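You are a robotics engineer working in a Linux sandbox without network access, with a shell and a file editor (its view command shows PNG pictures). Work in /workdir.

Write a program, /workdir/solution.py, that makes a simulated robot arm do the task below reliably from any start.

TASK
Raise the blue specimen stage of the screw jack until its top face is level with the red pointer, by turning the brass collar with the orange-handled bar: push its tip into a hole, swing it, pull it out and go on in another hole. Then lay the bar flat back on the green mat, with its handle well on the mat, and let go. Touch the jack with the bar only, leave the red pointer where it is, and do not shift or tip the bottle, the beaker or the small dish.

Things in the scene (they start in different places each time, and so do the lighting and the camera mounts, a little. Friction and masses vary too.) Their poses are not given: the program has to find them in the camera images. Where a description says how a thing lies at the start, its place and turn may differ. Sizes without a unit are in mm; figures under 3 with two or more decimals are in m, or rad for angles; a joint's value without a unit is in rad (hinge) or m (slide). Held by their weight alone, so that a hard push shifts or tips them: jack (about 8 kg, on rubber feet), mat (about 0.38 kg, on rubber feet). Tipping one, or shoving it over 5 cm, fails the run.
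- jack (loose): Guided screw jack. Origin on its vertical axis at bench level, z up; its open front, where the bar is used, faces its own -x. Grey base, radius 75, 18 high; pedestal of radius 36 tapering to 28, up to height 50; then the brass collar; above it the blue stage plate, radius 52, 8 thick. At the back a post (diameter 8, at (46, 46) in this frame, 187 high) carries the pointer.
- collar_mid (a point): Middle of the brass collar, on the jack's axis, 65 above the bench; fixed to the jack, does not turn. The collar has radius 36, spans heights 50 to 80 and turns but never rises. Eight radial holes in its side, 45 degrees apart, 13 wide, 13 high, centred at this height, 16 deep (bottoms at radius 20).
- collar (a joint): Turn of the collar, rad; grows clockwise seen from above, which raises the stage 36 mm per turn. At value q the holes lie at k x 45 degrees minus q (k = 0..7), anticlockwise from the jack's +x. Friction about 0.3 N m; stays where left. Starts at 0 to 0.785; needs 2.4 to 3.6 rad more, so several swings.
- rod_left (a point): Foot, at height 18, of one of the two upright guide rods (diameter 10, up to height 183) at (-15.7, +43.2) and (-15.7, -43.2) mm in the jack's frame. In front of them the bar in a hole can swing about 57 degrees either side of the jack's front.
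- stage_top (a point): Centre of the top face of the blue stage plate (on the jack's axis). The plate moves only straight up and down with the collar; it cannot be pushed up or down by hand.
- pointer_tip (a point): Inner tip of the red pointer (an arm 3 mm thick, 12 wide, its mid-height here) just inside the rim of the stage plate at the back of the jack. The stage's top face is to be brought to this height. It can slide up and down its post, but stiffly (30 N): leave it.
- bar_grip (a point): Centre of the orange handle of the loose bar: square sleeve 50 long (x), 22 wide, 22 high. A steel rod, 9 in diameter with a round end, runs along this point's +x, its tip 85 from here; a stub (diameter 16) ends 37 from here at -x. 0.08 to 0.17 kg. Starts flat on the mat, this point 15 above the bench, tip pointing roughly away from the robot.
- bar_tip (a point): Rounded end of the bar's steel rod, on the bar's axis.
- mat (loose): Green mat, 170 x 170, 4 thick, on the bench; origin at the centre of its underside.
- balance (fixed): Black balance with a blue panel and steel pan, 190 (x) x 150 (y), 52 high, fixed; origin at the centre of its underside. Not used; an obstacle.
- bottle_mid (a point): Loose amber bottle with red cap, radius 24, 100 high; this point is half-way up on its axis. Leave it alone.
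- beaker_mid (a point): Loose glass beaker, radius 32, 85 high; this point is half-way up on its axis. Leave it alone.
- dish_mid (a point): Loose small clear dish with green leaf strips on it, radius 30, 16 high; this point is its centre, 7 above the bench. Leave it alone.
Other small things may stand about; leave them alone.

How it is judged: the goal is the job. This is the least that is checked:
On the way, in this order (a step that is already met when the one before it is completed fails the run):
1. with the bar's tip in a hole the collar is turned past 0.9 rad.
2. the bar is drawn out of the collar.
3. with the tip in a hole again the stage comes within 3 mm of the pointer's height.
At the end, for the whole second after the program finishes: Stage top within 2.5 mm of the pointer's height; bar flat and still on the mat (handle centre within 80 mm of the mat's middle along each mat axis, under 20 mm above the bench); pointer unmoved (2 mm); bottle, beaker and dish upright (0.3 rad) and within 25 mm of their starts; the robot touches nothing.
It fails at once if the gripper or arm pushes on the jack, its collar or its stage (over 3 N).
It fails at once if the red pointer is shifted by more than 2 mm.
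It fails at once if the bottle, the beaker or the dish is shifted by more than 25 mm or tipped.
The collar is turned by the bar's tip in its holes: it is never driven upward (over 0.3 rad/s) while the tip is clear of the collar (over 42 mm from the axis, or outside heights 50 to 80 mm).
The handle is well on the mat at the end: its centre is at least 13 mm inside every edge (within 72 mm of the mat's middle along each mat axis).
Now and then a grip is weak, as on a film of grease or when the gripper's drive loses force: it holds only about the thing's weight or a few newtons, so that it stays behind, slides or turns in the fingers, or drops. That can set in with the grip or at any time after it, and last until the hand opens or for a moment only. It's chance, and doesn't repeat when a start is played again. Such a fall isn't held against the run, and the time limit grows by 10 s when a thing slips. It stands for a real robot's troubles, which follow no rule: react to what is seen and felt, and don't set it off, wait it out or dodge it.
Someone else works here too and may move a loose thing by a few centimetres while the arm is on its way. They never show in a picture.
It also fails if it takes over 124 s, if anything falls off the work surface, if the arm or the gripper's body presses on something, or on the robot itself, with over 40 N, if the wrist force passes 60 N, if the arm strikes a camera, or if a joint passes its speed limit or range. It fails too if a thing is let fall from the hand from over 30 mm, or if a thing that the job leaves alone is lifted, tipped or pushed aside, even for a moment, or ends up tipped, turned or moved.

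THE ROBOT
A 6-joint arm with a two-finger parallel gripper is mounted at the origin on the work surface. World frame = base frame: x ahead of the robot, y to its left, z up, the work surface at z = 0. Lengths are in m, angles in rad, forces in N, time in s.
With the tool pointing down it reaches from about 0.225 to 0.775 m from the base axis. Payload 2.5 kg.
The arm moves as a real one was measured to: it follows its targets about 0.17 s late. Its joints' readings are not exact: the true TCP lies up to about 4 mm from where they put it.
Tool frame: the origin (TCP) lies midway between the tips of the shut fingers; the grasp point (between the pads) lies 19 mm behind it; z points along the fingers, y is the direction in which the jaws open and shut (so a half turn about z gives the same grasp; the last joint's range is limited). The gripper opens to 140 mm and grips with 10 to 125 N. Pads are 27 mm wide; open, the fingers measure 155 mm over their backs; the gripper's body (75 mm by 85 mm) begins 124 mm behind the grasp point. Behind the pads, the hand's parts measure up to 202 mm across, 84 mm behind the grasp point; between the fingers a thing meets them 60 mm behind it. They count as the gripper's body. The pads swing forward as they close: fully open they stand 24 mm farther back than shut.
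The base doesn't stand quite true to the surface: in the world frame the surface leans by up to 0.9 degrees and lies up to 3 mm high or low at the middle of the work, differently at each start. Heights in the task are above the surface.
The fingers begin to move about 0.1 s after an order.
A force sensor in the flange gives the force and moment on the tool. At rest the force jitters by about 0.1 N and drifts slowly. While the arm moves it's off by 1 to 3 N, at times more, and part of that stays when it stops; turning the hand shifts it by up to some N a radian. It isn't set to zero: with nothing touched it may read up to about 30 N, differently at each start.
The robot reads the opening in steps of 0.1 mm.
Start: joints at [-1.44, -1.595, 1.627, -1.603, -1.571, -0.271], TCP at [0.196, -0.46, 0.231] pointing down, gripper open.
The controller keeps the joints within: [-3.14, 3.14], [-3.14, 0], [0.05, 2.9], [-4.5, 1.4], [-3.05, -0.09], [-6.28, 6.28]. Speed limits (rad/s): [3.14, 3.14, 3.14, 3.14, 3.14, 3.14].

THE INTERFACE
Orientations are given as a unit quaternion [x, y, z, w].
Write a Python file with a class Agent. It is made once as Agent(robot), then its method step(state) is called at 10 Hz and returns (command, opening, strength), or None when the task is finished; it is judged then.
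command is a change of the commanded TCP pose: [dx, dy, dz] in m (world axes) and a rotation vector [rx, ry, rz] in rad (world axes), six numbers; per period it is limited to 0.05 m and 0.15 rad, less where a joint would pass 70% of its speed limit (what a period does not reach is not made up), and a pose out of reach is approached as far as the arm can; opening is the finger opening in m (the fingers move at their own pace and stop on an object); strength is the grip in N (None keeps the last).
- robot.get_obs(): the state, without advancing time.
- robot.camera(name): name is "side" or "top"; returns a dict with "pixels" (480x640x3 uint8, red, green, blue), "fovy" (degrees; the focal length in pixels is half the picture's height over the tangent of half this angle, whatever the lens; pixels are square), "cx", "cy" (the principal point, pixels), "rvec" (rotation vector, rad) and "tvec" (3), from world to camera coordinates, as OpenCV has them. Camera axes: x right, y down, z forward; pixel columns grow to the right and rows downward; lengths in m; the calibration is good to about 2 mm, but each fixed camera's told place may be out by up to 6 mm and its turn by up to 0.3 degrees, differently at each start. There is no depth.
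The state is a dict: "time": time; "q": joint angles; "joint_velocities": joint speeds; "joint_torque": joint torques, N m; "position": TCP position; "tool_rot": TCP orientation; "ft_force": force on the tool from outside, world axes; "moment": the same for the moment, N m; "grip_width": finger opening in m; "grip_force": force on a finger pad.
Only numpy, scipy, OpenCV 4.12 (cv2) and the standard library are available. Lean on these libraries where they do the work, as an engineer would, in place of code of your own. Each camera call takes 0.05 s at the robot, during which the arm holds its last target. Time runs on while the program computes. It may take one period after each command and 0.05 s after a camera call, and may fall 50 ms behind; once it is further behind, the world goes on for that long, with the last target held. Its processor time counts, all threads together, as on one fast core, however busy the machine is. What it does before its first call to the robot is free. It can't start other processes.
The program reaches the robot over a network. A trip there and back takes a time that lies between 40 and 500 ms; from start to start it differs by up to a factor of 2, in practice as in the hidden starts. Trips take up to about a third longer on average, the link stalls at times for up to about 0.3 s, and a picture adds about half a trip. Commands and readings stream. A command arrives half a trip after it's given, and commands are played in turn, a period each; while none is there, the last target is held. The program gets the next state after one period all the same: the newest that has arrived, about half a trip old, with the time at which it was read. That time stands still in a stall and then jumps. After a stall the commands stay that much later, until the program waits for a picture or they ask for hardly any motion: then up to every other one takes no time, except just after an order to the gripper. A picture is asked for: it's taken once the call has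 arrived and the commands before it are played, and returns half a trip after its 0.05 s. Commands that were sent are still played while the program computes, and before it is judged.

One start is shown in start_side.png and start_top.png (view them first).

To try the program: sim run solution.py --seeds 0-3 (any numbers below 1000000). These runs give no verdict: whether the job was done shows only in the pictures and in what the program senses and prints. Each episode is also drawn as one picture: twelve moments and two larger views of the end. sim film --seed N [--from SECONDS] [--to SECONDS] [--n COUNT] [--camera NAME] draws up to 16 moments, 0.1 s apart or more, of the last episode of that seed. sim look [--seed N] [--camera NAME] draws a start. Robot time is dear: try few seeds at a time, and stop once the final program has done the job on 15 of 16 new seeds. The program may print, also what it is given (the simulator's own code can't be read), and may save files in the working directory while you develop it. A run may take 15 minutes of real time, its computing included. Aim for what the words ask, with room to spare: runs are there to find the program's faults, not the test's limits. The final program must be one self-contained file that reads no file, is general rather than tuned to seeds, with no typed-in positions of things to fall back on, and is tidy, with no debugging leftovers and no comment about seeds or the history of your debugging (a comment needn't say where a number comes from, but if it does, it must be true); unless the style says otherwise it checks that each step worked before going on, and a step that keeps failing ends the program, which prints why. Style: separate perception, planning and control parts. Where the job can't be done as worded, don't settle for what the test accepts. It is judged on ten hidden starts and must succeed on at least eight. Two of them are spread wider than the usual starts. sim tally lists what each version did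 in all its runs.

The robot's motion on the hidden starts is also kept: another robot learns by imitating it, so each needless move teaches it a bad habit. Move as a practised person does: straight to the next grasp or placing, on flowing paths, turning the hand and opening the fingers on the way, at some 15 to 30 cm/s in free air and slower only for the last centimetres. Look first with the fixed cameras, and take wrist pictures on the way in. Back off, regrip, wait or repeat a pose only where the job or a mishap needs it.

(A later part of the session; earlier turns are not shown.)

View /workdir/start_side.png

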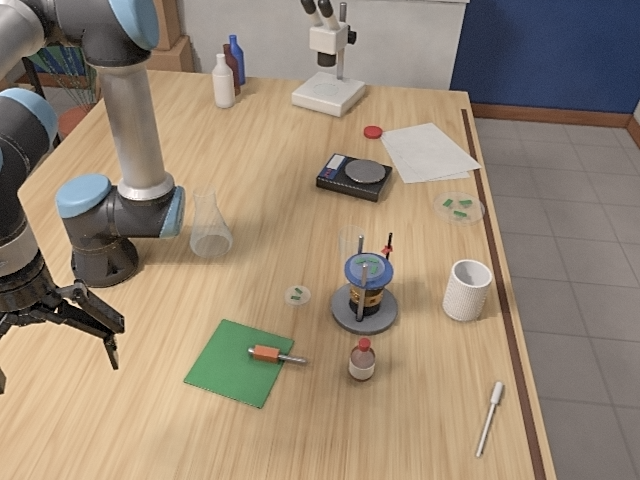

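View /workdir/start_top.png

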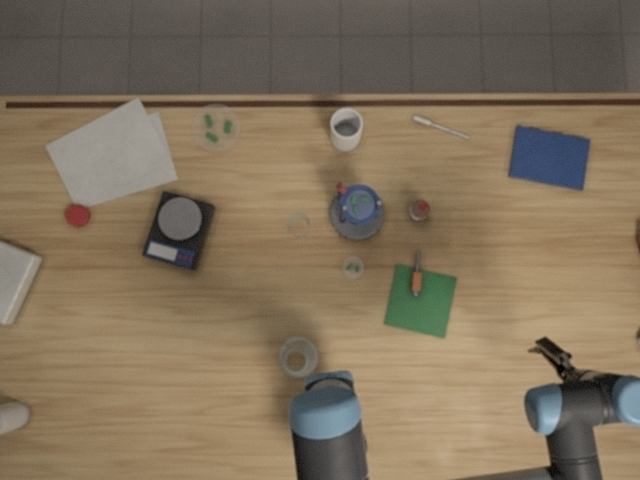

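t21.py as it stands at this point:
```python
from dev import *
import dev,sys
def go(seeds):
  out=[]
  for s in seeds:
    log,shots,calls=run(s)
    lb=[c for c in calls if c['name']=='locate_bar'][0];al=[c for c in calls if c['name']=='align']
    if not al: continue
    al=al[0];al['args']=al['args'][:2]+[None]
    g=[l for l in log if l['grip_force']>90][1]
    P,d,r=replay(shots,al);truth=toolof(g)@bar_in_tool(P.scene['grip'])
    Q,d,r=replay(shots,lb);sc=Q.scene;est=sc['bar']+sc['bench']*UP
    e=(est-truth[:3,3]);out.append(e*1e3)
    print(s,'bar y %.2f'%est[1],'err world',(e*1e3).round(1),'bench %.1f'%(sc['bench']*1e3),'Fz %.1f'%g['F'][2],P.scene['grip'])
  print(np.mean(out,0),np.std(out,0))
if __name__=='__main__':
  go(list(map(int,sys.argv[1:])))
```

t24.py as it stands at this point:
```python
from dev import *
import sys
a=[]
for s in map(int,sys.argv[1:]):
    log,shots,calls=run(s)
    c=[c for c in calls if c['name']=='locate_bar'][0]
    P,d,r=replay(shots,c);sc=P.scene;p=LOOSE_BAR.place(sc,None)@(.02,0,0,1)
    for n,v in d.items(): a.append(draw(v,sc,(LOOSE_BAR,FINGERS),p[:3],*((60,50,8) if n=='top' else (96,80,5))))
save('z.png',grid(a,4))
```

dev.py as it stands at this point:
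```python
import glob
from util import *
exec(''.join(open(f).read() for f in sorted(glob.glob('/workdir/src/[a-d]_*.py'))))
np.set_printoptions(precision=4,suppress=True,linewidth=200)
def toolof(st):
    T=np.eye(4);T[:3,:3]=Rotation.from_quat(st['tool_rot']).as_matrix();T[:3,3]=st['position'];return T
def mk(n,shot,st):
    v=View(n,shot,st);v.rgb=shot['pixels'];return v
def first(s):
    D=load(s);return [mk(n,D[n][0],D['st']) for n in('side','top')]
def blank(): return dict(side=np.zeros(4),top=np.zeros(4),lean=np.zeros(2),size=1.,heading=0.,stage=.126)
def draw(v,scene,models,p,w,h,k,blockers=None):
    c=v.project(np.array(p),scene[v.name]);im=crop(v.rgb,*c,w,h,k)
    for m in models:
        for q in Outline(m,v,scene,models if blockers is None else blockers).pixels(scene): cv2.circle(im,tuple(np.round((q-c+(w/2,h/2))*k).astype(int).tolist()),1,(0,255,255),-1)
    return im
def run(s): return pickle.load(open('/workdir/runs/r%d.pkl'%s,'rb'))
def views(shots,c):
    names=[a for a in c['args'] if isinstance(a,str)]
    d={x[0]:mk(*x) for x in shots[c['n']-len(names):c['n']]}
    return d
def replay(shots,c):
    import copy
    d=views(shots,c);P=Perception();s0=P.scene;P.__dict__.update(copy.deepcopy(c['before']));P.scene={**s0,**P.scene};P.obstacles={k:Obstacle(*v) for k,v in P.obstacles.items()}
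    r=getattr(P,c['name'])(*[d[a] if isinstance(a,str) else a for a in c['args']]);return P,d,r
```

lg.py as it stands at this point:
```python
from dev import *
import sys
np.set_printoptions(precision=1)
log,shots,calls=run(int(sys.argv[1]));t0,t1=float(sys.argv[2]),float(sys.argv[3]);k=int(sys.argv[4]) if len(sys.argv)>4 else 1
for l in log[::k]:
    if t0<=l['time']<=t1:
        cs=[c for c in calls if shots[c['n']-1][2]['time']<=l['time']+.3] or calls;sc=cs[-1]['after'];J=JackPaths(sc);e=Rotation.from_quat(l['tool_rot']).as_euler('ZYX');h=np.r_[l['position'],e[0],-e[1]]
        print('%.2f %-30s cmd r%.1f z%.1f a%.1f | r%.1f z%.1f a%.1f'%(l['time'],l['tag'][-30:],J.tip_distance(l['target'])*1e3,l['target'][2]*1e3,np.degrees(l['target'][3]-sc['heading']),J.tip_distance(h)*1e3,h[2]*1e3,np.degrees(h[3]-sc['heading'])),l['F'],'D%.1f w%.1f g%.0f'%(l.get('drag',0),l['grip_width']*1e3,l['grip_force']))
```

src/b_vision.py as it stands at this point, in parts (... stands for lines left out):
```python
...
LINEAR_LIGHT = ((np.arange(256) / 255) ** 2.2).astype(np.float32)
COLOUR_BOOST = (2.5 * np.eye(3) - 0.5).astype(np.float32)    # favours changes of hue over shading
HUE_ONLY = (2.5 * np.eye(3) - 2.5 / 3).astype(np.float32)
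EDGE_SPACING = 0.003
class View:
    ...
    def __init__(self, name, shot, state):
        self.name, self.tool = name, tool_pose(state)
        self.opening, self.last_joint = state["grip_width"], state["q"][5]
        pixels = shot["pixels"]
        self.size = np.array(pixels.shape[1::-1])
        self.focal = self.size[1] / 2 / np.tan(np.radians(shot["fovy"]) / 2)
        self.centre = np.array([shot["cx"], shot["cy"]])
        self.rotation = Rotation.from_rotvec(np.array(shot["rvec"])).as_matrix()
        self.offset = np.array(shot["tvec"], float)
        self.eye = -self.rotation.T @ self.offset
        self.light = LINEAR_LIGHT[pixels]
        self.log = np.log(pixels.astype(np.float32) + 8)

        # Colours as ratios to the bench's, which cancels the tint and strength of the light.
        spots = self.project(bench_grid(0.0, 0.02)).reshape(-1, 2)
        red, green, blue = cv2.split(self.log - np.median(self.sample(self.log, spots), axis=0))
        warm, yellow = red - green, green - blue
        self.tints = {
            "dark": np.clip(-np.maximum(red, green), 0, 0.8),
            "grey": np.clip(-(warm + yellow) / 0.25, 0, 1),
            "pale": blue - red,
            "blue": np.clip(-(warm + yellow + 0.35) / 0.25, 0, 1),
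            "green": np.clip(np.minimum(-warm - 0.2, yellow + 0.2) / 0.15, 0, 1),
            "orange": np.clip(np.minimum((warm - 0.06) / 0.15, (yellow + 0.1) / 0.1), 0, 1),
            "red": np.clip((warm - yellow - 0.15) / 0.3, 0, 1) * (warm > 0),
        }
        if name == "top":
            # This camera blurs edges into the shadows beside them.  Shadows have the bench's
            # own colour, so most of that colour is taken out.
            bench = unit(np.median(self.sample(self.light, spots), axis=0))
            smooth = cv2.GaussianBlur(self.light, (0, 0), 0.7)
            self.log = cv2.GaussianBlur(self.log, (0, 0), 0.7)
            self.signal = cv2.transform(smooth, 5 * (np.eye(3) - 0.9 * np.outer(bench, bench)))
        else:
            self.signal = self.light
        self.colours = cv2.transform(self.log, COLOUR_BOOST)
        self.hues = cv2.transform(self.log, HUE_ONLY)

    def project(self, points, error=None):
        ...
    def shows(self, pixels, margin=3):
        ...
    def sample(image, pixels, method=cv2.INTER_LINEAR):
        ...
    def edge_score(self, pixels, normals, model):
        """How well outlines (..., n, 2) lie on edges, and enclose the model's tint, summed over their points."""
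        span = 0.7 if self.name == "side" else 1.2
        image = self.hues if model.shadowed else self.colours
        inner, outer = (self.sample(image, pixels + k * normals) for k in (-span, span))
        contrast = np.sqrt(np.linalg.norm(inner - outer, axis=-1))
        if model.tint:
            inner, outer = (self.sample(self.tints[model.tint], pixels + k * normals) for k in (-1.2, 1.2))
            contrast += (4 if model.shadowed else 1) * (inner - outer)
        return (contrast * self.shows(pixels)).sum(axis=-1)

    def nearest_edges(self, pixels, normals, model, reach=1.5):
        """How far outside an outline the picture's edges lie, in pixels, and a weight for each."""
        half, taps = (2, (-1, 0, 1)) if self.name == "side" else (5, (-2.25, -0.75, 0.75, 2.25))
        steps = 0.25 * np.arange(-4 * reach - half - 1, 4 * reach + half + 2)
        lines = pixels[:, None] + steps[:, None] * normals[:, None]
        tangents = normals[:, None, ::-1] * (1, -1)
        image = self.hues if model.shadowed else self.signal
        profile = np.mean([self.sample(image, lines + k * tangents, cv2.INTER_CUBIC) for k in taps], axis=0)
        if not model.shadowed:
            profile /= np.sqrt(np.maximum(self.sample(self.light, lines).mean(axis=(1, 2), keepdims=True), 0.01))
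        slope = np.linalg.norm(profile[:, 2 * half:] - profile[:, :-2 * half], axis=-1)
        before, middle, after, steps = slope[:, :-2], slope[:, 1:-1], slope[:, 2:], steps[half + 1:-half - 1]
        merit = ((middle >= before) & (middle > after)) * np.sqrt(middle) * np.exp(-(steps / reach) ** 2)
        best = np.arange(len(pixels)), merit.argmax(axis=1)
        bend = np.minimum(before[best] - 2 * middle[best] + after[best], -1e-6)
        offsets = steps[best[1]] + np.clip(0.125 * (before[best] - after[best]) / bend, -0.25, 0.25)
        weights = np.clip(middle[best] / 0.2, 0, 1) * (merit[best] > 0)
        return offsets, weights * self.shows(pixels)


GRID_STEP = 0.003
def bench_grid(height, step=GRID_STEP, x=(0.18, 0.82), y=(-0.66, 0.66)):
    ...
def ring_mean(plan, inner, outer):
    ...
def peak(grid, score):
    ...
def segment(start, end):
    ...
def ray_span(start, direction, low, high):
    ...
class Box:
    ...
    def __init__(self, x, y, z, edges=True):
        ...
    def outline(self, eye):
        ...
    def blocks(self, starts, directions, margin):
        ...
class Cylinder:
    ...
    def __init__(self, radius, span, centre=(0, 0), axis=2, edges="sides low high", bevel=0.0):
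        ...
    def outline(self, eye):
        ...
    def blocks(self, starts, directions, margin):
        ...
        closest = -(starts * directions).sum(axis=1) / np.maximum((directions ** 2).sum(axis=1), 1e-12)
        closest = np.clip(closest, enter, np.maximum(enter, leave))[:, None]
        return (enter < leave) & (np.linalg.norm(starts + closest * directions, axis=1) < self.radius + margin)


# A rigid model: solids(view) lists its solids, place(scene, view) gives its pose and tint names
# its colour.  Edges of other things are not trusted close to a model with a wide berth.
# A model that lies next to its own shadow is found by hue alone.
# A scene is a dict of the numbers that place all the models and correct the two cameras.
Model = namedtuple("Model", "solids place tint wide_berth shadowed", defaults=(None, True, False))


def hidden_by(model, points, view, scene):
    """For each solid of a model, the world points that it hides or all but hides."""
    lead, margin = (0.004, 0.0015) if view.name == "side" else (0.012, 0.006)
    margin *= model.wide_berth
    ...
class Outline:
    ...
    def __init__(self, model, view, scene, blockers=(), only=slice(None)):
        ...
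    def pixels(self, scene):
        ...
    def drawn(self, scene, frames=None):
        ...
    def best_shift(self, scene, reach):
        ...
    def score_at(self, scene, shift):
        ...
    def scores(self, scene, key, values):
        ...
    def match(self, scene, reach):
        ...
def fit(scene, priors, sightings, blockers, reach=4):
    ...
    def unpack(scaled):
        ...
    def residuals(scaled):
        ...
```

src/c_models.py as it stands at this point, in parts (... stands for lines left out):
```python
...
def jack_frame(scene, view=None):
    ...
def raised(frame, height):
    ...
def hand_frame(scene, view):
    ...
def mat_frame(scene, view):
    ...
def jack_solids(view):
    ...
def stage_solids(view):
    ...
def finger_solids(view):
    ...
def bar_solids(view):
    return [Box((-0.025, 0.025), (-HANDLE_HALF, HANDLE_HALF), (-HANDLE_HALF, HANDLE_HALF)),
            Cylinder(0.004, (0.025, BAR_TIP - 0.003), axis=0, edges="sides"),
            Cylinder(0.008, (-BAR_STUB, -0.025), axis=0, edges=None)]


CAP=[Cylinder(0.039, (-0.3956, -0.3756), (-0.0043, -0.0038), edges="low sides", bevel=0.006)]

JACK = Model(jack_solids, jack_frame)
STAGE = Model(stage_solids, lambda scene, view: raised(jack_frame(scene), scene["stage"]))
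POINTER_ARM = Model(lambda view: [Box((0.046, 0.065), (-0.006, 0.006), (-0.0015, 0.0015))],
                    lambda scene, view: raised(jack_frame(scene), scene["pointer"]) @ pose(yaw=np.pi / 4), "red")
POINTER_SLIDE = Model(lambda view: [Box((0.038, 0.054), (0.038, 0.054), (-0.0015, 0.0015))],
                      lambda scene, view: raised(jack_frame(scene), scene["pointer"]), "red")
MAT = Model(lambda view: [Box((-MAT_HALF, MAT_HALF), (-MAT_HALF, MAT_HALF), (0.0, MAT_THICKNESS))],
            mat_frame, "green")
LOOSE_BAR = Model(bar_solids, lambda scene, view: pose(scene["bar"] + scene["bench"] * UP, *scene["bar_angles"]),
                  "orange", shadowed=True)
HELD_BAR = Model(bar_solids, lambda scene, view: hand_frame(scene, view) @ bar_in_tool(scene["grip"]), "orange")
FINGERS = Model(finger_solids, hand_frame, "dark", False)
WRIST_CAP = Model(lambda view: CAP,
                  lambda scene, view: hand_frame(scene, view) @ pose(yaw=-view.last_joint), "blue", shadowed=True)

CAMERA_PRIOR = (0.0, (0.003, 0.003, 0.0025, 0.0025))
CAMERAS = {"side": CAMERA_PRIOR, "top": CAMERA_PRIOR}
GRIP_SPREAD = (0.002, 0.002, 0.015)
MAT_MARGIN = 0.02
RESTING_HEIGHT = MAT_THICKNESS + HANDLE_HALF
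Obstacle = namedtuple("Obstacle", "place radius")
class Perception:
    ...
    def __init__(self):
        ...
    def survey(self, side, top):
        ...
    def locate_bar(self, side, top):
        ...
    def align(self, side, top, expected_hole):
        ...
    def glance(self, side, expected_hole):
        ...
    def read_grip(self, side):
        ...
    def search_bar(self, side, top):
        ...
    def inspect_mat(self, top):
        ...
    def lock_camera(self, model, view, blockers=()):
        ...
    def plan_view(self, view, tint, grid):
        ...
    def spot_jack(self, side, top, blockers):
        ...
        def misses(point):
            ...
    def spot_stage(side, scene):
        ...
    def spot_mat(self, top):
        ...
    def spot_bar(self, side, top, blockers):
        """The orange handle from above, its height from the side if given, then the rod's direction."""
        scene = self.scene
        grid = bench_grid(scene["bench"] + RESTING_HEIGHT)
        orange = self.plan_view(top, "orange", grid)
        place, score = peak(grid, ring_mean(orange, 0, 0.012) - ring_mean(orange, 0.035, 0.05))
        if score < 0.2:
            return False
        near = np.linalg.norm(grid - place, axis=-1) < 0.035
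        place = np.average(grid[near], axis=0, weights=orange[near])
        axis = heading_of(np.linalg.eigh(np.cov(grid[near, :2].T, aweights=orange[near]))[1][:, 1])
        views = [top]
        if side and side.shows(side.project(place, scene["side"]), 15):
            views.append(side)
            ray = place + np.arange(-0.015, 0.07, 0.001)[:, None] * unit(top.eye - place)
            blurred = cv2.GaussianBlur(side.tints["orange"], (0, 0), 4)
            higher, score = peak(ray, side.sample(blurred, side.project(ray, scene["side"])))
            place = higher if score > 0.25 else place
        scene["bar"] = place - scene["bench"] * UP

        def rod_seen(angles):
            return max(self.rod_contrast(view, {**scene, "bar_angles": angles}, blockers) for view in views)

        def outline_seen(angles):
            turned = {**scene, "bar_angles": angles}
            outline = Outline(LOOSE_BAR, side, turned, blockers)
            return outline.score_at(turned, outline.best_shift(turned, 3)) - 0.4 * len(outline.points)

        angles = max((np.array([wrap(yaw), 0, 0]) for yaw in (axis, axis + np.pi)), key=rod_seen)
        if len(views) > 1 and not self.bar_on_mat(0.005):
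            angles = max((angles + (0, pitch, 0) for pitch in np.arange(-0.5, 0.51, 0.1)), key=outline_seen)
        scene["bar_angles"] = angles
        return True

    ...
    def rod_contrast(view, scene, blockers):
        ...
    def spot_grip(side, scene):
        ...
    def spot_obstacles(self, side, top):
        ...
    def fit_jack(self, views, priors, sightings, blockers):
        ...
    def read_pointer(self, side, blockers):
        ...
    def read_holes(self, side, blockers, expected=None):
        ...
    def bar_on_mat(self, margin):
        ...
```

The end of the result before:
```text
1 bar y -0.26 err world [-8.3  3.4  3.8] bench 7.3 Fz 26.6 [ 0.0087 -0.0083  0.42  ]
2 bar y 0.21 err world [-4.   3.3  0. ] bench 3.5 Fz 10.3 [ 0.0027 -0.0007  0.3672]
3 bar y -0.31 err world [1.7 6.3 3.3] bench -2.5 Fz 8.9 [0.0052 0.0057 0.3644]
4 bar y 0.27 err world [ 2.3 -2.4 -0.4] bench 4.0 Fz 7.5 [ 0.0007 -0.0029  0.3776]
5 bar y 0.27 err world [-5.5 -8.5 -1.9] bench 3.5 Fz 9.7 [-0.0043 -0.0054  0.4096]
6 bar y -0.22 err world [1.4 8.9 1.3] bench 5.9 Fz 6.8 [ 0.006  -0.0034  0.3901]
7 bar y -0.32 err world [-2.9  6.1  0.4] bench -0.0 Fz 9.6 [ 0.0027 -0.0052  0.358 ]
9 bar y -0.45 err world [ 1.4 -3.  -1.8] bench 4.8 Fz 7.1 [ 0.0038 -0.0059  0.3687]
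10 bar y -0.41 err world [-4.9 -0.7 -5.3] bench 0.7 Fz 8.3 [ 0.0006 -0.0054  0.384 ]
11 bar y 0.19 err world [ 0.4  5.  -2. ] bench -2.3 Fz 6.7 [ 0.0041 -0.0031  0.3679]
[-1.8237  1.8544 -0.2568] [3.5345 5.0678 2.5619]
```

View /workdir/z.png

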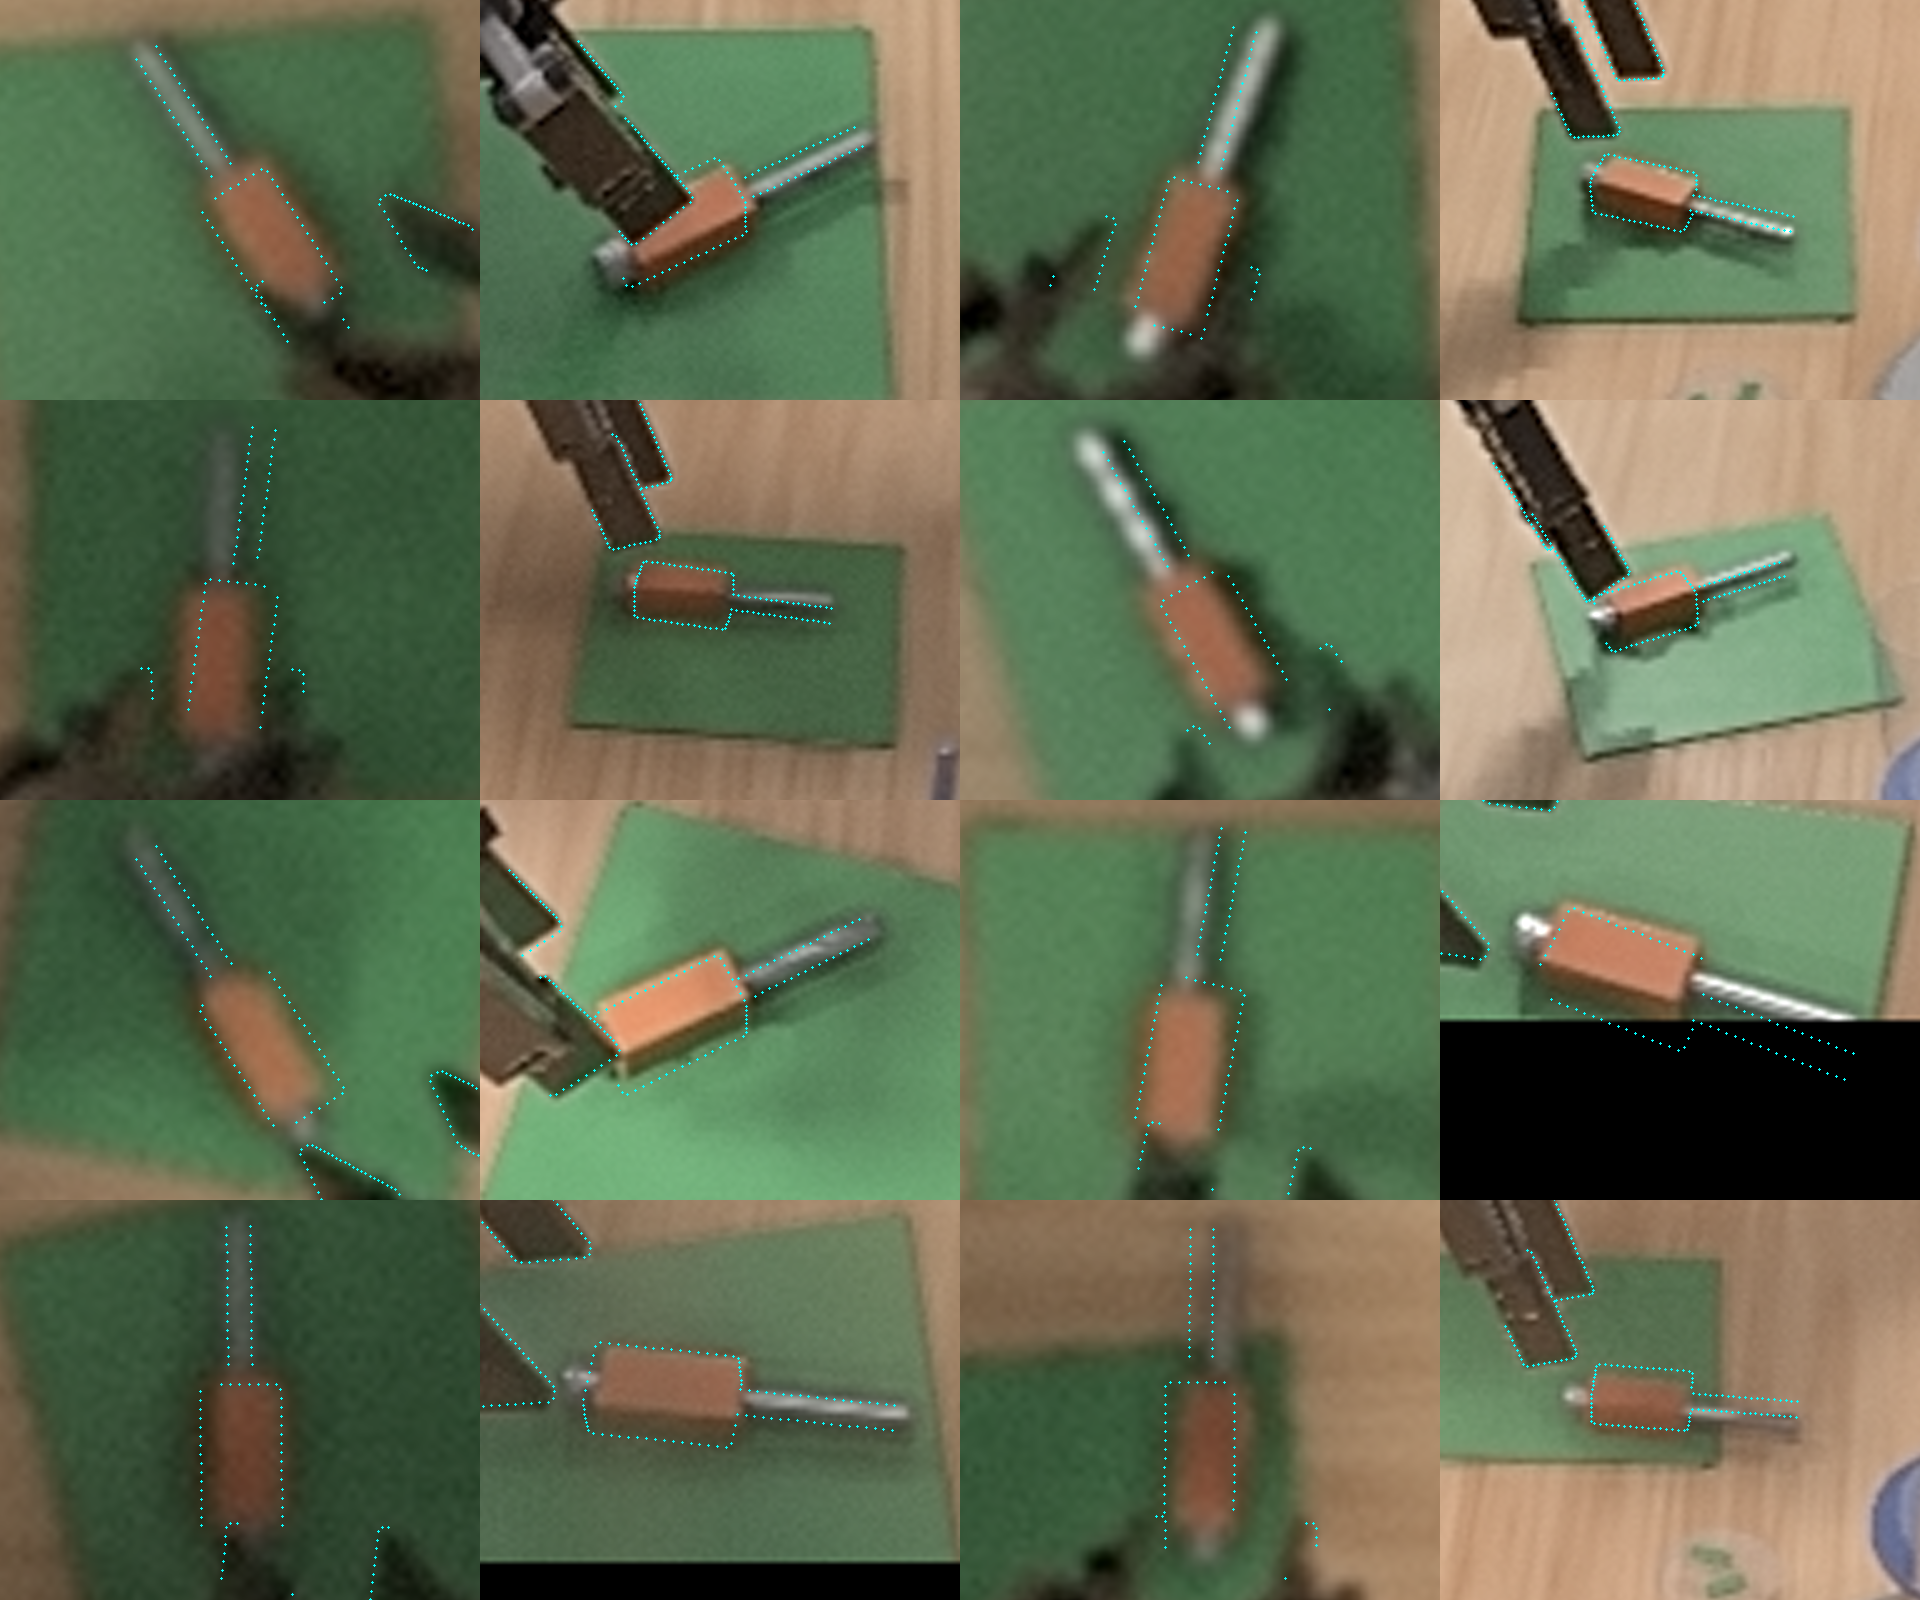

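```bash
cd /workdir && python3 - <<'E'
def sub(f,a,b):
    t=open(f).read(); assert t.count(a)==1,(f,a,t.count(a)); open(f,'w').write(t.replace(a,b))
B='src/b_vision.py';C='src/c_models.py'
sub(B,'(4 if model.shadowed else 1) * (inner - outer)','inner - outer')
sub(B,'''        self.hues = cv2.transform(self.log, HUE_ONLY)
''','''        self.renderings = {"hue": cv2.transform(self.log, HUE_ONLY)}

    def remove_backdrop(self, points, error):
        """Renders the picture without the colour seen at these points, and so without the shadows there."""
        levels = np.exp(self.log) - 8
        backdrop = np.median(self.sample(levels, self.project(points, error)), axis=0)
        others = np.eye(3) - np.outer(unit(backdrop), unit(backdrop))
        self.renderings["bare"] = cv2.transform(levels, 4 * others / np.linalg.norm(backdrop))
''')
sub(B,"self.hues if model.shadowed else self.colours","self.renderings.get(model.rendering, self.colours)")
sub(B,"self.hues if model.shadowed else self.signal","self.renderings.get(model.rendering, self.signal)")
sub(B,"if not model.shadowed:","if not model.rendering:")
sub(B,'wide_berth shadowed", defaults=(None, True, False)','wide_berth rendering", defaults=(None, True, None)')
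sub(B,"# A model that lies next to its own shadow is found by hue alone.","# A model that lies next to shadows names a rendering of the picture that does not show them.")
sub(C,'"orange", shadowed=True','"orange", rendering="bare"')
sub(C,'"blue", shadowed=True','"blue", rendering="hue"')
sub(C,'''        scene["bar"] = place - scene["bench"] * UP
''','''        scene["bar"] = place - scene["bench"] * UP
        for view in views:
            view.remove_backdrop(place + [0.035 * along(angle) for angle in np.arange(0, 2 * np.pi, 0.2)], scene[view.name])
''')
sub(C,'''        views = [top]
        if side and side.shows(side.project(place, scene["side"]), 15):
            views.append(side)
''','''        views = [top, side] if side else [top]
        from_side = side and side.shows(side.project(place, scene["side"]), 15)
        if from_side:
''')
sub(C,"if len(views) > 1 and not","if from_side and not")
E
python3 t21.py 1 2 3 4 5 6 7 9 10 11; python3 t24.py 1 2 4 5 8 9 10 11
```

View /workdir/z.png

```text
1 bar y -0.26 err world [-5.6  2.9  3.6] bench 7.0 Fz 26.6 [ 0.0087 -0.0083  0.42  ]
2 bar y 0.21 err world [-1.5  4.9 -1.3] bench 2.8 Fz 10.3 [ 0.0029 -0.0014  0.3665]
3 bar y -0.31 err world [-0.2  5.2  3.3] bench -2.5 Fz 8.9 [0.0052 0.0057 0.3644]
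4 bar y 0.27 err world [ 0.1  1.1 -0.2] bench 4.2 Fz 7.5 [ 0.0007 -0.0029  0.3776]
5 bar y 0.28 err world [-4.6 -1.8 -1.3] bench 4.0 Fz 9.7 [-0.0043 -0.0054  0.4096]
6 bar y -0.23 err world [0.2 1.2 1.3] bench 6.0 Fz 6.8 [ 0.0059 -0.0035  0.3901]
7 bar y -0.33 err world [ 2.6 -2.3  0.2] bench -0.1 Fz 9.6 [ 0.0027 -0.0053  0.3575]
9 bar y -0.44 err world [-0.8  0.9 -2. ] bench 4.8 Fz 7.1 [ 0.0033 -0.0061  0.3686]
10 bar y -0.41 err world [-2.5 -2.3 -5. ] bench 1.0 Fz 8.3 [ 0.0006 -0.0054  0.384 ]
11 bar y 0.18 err world [-1.2 -0.9 -0.8] bench -1.2 Fz 6.7 [ 0.0041 -0.0029  0.3679]
[-1.3434  0.8835 -0.2222] [2.2854 2.6262 2.4201]
```

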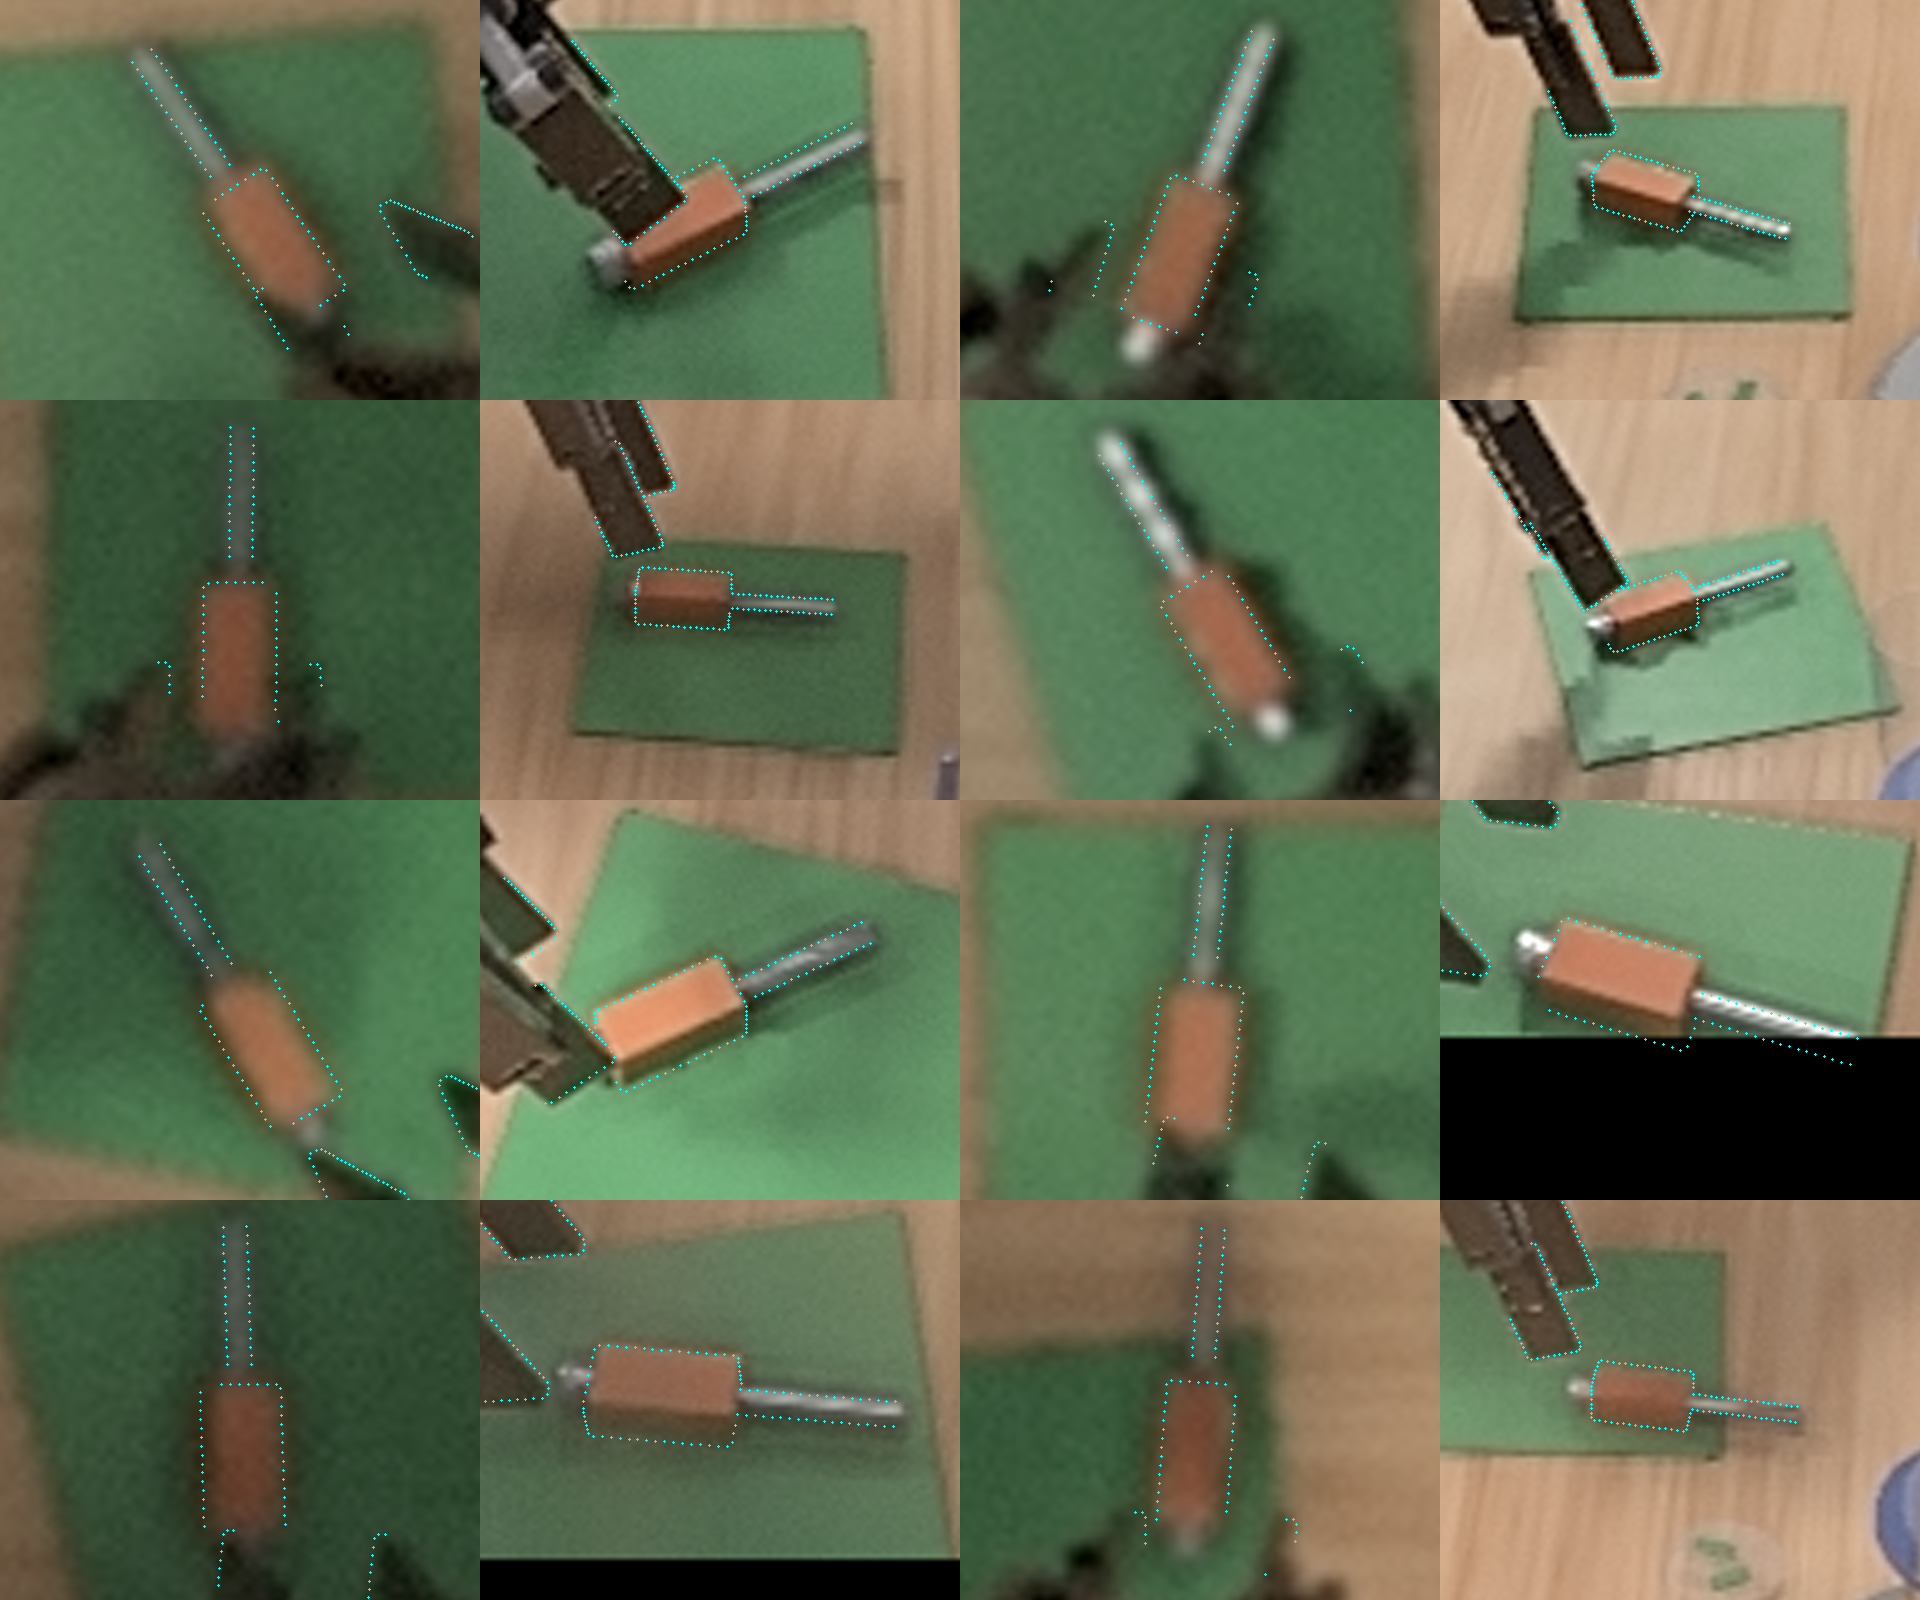

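```bash
cd /workdir && cat > t25.py <<'E'
from dev import *
import sys
for s in map(int,sys.argv[1:]):
    log,shots,calls=run(s);V=np.abs([l['joint_velocities'] for l in log]);i,j=np.unravel_index(V.argmax(),V.shape)
    k=np.argmax([np.linalg.norm(l['F']) for l in log])
    print(s,'jv %.2f j%d t%.1f'%(V.max(),j,log[i]['time']),log[i]['tag'],V.max(0).round(1),'F',log[k]['F'].round(0),log[k]['tag'],'Dmax %.1f'%max(l.get('drag',0) for l in log))
    e=[]
    for x in shots:
        l=[l for l in log if l['time']<x[2]['time']-.25 and 'hold' in l['tag']]
        if l: F=hand_pose(l[-1]['target']);T=toolof(x[2]);e.append('%.1f/%.0f'%(np.linalg.norm(F[:3,3]-T[:3,3])*1e3,1e3*Rotation.from_matrix(F[:3,:3]@T[:3,:3].T).magnitude()))
    print('   ',*e)
E
python3 t25.py 5 6 7 8 9 10 11
```

```text
5 jv 2.18 j5 t18.8 raise_stage/stroke/follow [1.4 0.9 0.6 0.9 0.9 2.2] F [-6. -5. 27.] put_down/let_go/follow Dmax 0.0
    0.0/0 0.0/0 0.2/0 0.0/0 0.3/0 0.1/0 0.9/7 1.8/13 2.0/14 1.7/12 1.7/12
6 jv 1.86 j5 t16.9 raise_stage/stroke/follow [0.8 0.5 0.6 0.8 0.7 1.9] F [-9.  2. 29.] put_down/let_go/follow Dmax 0.0
    0.0/0 0.0/0 0.1/0 0.0/0 0.2/1 0.1/0 0.5/3 0.2/1 0.1/0 0.2/0 0.1/0
7 jv 1.90 j5 t18.5 raise_stage/stroke/follow [1.9 1.  0.7 0.7 0.7 1.9] F [-4.  2. 17.] put_down/let_go/follow Dmax 0.0
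    0.0/0 0.0/0 0.1/0 0.0/0 0.2/0 0.1/0 0.2/1 0.1/0 0.1/0 0.2/1 0.2/0 0.1/0
8 jv 1.84 j5 t15.6 pick_up/move/follow [0.8 0.6 0.8 0.9 0.7 1.8] F [ -5. -17.   0.] raise_stage/withdraw/follow Dmax 14.2
    0.0/0 0.0/0 0.4/0 0.0/0 0.0/0 0.0/0 0.1/3 0.0/3 0.0/3 0.0/3 0.1/1 0.0/1 0.2/1 0.2/1 0.4/1 0.3/1 0.4/1 0.1/1
9 jv 1.92 j5 t16.4 raise_stage/withdraw/follow [0.9 0.7 0.8 0.7 0.7 1.9] F [-4.  4. 19.] put_down/let_go/follow Dmax 12.4
    0.0/0 0.0/0 0.1/0 0.0/0 0.2/1 0.2/0 0.2/1 0.4/2 0.2/0 0.1/0
10 jv 2.14 j5 t17.2 raise_stage/withdraw/follow [1.1 0.8 0.6 0.8 0.8 2.1] F [-5.  3. 19.] put_down/let_go/follow Dmax 14.6
    0.0/0 0.0/0 0.2/0 0.0/0 0.5/0 0.1/0 0.2/1 0.2/1 0.2/0 0.1/0
11 jv 1.86 j5 t19.6 raise_stage/withdraw/follow [0.9 0.5 0.7 0.9 0.7 1.9] F [ -3. -15.   0.] raise_stage/withdraw/follow Dmax 14.1
    0.0/0 0.0/0 0.1/0 0.0/0 0.2/0 0.2/0 0.2/1 0.2/1 0.2/0 0.1/0
```

```bash
cd /workdir && python3 lg.py 10 26 31 1 | grep -E "swing|withdraw"| tail -32 | cut -c1-140; python3 lg.py 11 28 36 1 | grep -E "swing|withdraw"| tail -28| cut -c1-140
```

```text
27.02 raise_stage/swing/follow       cmd r25.0 z59.4 a11.7 | r24.5 z60.2 a26.4 [-2.  -7.3  6.5] D6.7 w16.3 g100
27.09 raise_stage/swing/follow       cmd r25.0 z59.4 a9.4 | r24.5 z60.3 a24.3 [ -2.  -11.4   6. ] D9.8 w16.3 g100
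27.22 raise_stage/swing/follow       cmd r25.0 z59.4 a7.4 | r24.4 z60.2 a20.0 [ -1.8 -10.9   7.1] D10.1 w16.3 g100
27.29 raise_stage/swing/follow       cmd r25.0 z59.4 a5.7 | r24.4 z60.2 a17.5 [-1.5 -9.1  7. ] D10.3 w16.3 g100
27.42 raise_stage/swing/follow       cmd r25.0 z59.4 a4.2 | r24.4 z60.2 a13.8 [-1.6 -9.2  4.6] D10.3 w16.3 g100
27.52 raise_stage/swing/follow       cmd r25.0 z59.4 a2.9 | r24.3 z60.2 a11.2 [ 0.  -9.8  5.8] D10.2 w16.3 g100
27.62 raise_stage/swing/follow       cmd r25.0 z59.4 a1.7 | r24.3 z60.2 a9.0 [ -0.2 -10.6   4.5] D10.4 w16.3 g100
27.71 raise_stage/swing/follow       cmd r25.0 z59.4 a0.7 | r24.3 z60.2 a7.2 [  1.1 -10.5   4.6] D10.3 w16.3 g100
27.82 raise_stage/swing/follow       cmd r25.0 z59.4 a-0.1 | r24.3 z60.2 a5.3 [  1.1 -10.4   5.4] D10.4 w16.3 g100
27.93 raise_stage/swing/follow       cmd r25.0 z59.4 a-0.9 | r24.3 z60.1 a3.7 [ 1.  -9.6  3.3] D10.5 w16.3 g100
28.02 raise_stage/swing/follow       cmd r25.0 z59.4 a-1.6 | r24.3 z60.1 a2.5 [  0.9 -10.7   4.4] D10.5 w16.3 g100
28.11 raise_stage/swing/follow       cmd r25.0 z59.4 a-2.3 | r24.3 z60.1 a1.6 [  1.2 -10.5   3.5] D10.5 w16.3 g100
28.22 raise_stage/swing/follow       cmd r25.0 z59.4 a-3.0 | r24.3 z60.1 a0.5 [  1.1 -11.1   4.5] D10.9 w16.3 g100
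28.32 raise_stage/swing/follow       cmd r25.0 z59.4 a-3.8 | r24.3 z60.1 a-0.4 [  1.2 -11.6   4.3] D11.6 w16.3 g100
28.42 raise_stage/swing/follow       cmd r25.0 z59.4 a-4.5 | r24.3 z60.1 a-1.1 [  0.8 -11.    3.8] D12.2 w16.3 g100
28.52 raise_stage/swing/follow       cmd r25.0 z59.4 a-5.2 | r24.3 z60.1 a-1.9 [  0.6 -11.9   4.3] D12.6 w16.3 g100
28.62 raise_stage/withdraw/follow    cmd r25.3 z59.4 a-4.6 | r24.3 z60.1 a-2.6 [  0.3 -12.3   3.9] D13.2 w16.3 g100
28.72 raise_stage/withdraw/follow    cmd r26.0 z59.4 a-3.4 | r24.3 z60.0 a-3.3 [ -0.  -12.7   3.3] D13.7 w16.3 g100
28.82 raise_stage/withdraw/follow    cmd r26.7 z59.4 a-2.1 | r24.3 z60.0 a-4.1 [  0.1 -13.6   4.4] D14.2 w16.3 g100
28.93 raise_stage/withdraw/follow    cmd r27.6 z59.4 a-0.8 | r24.3 z60.0 a-4.8 [  0.3 -14.    4.1] D14.6 w16.3 g100
29.01 raise_stage/withdraw/follow    cmd r28.7 z59.4 a0.4 | r24.4 z60.1 a-4.8 [  2.2 -13.5   3.1] D14.4 w16.3 g100
29.12 raise_stage/withdraw/follow    cmd r30.1 z59.4 a1.6 | r24.9 z60.1 a-4.0 [  2.5 -11.6   2.6] D12.6 w16.3 g100
29.22 raise_stage/withdraw/follow    cmd r32.2 z59.4 a2.7 | r25.5 z60.1 a-3.0 [  2.1 -10.4   3.7] D10.6 w16.3 g99
29.31 raise_stage/withdraw/follow    cmd r36.3 z59.4 a3.1 | r26.3 z60.1 a-1.9 [ 1.4 -7.5  3.9] D8.7 w16.3 g99
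29.41 raise_stage/withdraw/follow    cmd r43.6 z59.4 a3.1 | r27.2 z60.0 a-0.7 [ 1.5 -5.   4.6] D6.6 w16.3 g99
29.51 raise_stage/withdraw/follow    cmd r54.3 z60.2 a3.1 | r28.5 z60.0 a0.6 [ 1.5 -2.3  4.3] D4.5 w16.3 g99
29.61 raise_stage/withdraw/follow    cmd r67.1 z65.2 a3.1 | r30.2 z59.9 a1.8 [ 1.1 -1.   4. ] D2.3 w16.3 g99
29.71 raise_stage/withdraw/follow    cmd r77.1 z70.1 a3.1 | r33.3 z59.8 a2.6 [-0.1 -0.3  1.8] D0.9 w16.3 g99
29.82 raise_stage/withdraw/follow    cmd r83.0 z73.3 a3.1 | r39.5 z59.4 a2.9 [0.4 0.5 0.4] D0.8 w16.2 g99
29.92 raise_stage/withdraw/follow    cmd r85.0 z74.4 a3.1 | r47.9 z59.9 a3.1 [-0.5  0.5 -0.9] D0.8 w16.2 g99
30.02 raise_stage/withdraw/look/hold cmd r85.0 z74.4 a3.1 | r59.6 z63.0 a3.1 [-0.4 -0.3  1.2] D0.8 w16.2 g99
30.12 raise_stage/withdraw/look/hold cmd r85.0 z74.4 a3.1 | r69.3 z66.9 a3.1 [-0.3  0.2  0.2] D0.8 w16.2 g99
31.32 raise_stage/swing/follow       cmd r25.0 z63.0 a-16.5 | r25.1 z62.4 a-12.2 [ -2.1 -10.9  -0.2] D9.3 w16.2 g99
31.41 raise_stage/swing/follow       cmd r25.0 z63.0 a-17.3 | r25.1 z62.4 a-13.0 [ -2.6 -10.3  -0.5] D9.4 w16.2 g99
31.49 raise_stage/swing/follow       cmd r25.0 z63.0 a-18.0 | r25.1 z62.3 a-13.7 [ -2.1 -10.5  -0.7] D9.3 w16.2 g99
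31.62 raise_stage/swing/follow       cmd r25.0 z63.0 a-18.7 | r25.1 z62.3 a-14.7 [ -1.9 -10.5  -0.3] D9.4 w16.2 g99
31.71 raise_stage/swing/follow       cmd r25.0 z63.0 a-19.5 | r25.1 z62.3 a-15.4 [ -1.9 -10.5   0. ] D9.4 w16.2 g99
31.82 raise_stage/swing/follow       cmd r25.0 z63.0 a-20.2 | r25.1 z62.3 a-16.2 [ -1.7 -10.7  -0. ] D9.4 w16.2 g99
31.93 raise_stage/swing/follow       cmd r25.0 z63.0 a-20.9 | r25.1 z62.3 a-16.9 [ -2.3 -11.3   0.3] D9.4 w16.2 g99
32.02 raise_stage/swing/follow       cmd r25.0 z63.0 a-21.7 | r25.1 z62.3 a-17.7 [ -2.2 -10.   -0.5] D9.3 w16.2 g99
32.10 raise_stage/swing/follow       cmd r25.0 z63.0 a-22.4 | r25.1 z62.3 a-18.2 [ -2.1 -11.4   0.1] D9.6 w16.2 g99
32.23 raise_stage/swing/follow       cmd r25.0 z63.0 a-23.1 | r25.1 z62.3 a-19.1 [ -2.7 -12.2   0.4] D10.4 w16.2 g99
32.33 raise_stage/swing/follow       cmd r25.0 z63.0 a-23.9 | r25.1 z62.2 a-19.9 [ -2.1 -13.   -0.1] D10.9 w16.2 g99
32.41 raise_stage/swing/follow       cmd r25.0 z63.0 a-24.6 | r25.0 z62.2 a-20.5 [ -2.6 -13.8   0.2] D11.4 w16.2 g99
32.52 raise_stage/withdraw/follow    cmd r25.3 z63.0 a-23.9 | r25.0 z62.2 a-21.3 [ -3.2 -13.7  -0.6] D12.0 w16.2 g100
32.62 raise_stage/withdraw/follow    cmd r25.9 z63.0 a-22.6 | r25.0 z62.2 a-22.0 [ -3.  -14.2   0.6] D12.6 w16.2 g100
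32.73 raise_stage/withdraw/follow    cmd r26.7 z63.0 a-21.3 | r25.0 z62.1 a-22.8 [ -2.7 -15.3   0.2] D13.2 w16.2 g100
32.83 raise_stage/withdraw/follow    cmd r27.5 z63.0 a-20.0 | r25.0 z62.1 a-23.5 [ -3.2 -15.3   0.1] D13.7 w16.2 g100
32.92 raise_stage/withdraw/follow    cmd r28.5 z63.0 a-18.7 | r25.0 z62.1 a-24.1 [ -3.3 -15.1   0.3] D14.1 w16.2 g100
33.02 raise_stage/withdraw/follow    cmd r29.8 z63.0 a-17.4 | r25.0 z62.1 a-24.0 [ -0.8 -14.   -0.5] D13.0 w16.2 g100
33.09 raise_stage/withdraw/follow    cmd r31.7 z63.0 a-16.2 | r25.3 z62.2 a-23.4 [  0.8 -13.3  -1.4] D11.6 w16.2 g99
33.22 raise_stage/withdraw/follow    cmd r35.4 z63.0 a-15.6 | r26.0 z62.5 a-22.0 [ 0.1 -9.6 -0.7] D8.8 w16.2 g99
33.32 raise_stage/withdraw/follow    cmd r42.1 z63.0 a-15.6 | r26.9 z62.6 a-20.8 [ 0.9 -6.9 -0.7] D6.4 w16.2 g99
33.40 raise_stage/withdraw/follow    cmd r52.7 z63.4 a-15.6 | r27.7 z62.7 a-19.7 [ 0.4 -4.4 -0.6] D4.5 w16.2 g99
33.52 raise_stage/withdraw/follow    cmd r65.9 z68.2 a-15.6 | r29.1 z62.8 a-18.2 [ 0.5 -1.6 -0.6] D1.9 w16.2 g99
33.62 raise_stage/withdraw/follow    cmd r76.6 z73.4 a-15.6 | r31.1 z62.8 a-16.9 [-0.1 -0.5 -0.2] D0.1 w16.2 g99
33.72 raise_stage/withdraw/follow    cmd r82.9 z76.8 a-15.6 | r34.0 z62.8 a-16.1 [-0.1 -1.1  0.1] D0.1 w16.2 g99
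33.81 raise_stage/withdraw/follow    cmd r85.0 z78.0 a-15.6 | r38.9 z62.9 a-15.8 [ 0.1 -1.1 -1. ] D0.1 w16.2 g99
33.92 raise_stage/withdraw/look/hold cmd r85.0 z78.0 a-15.6 | r49.0 z63.6 a-15.6 [ 0.7 -0.4 -0.2] D0.0 w16.2 g99
34.00 raise_stage/withdraw/look/hold cmd r85.0 z78.0 a-15.6 | r57.3 z65.7 a-15.6 [ 0.1 -0.3 -0.7] D0.1 w16.2 g99
```

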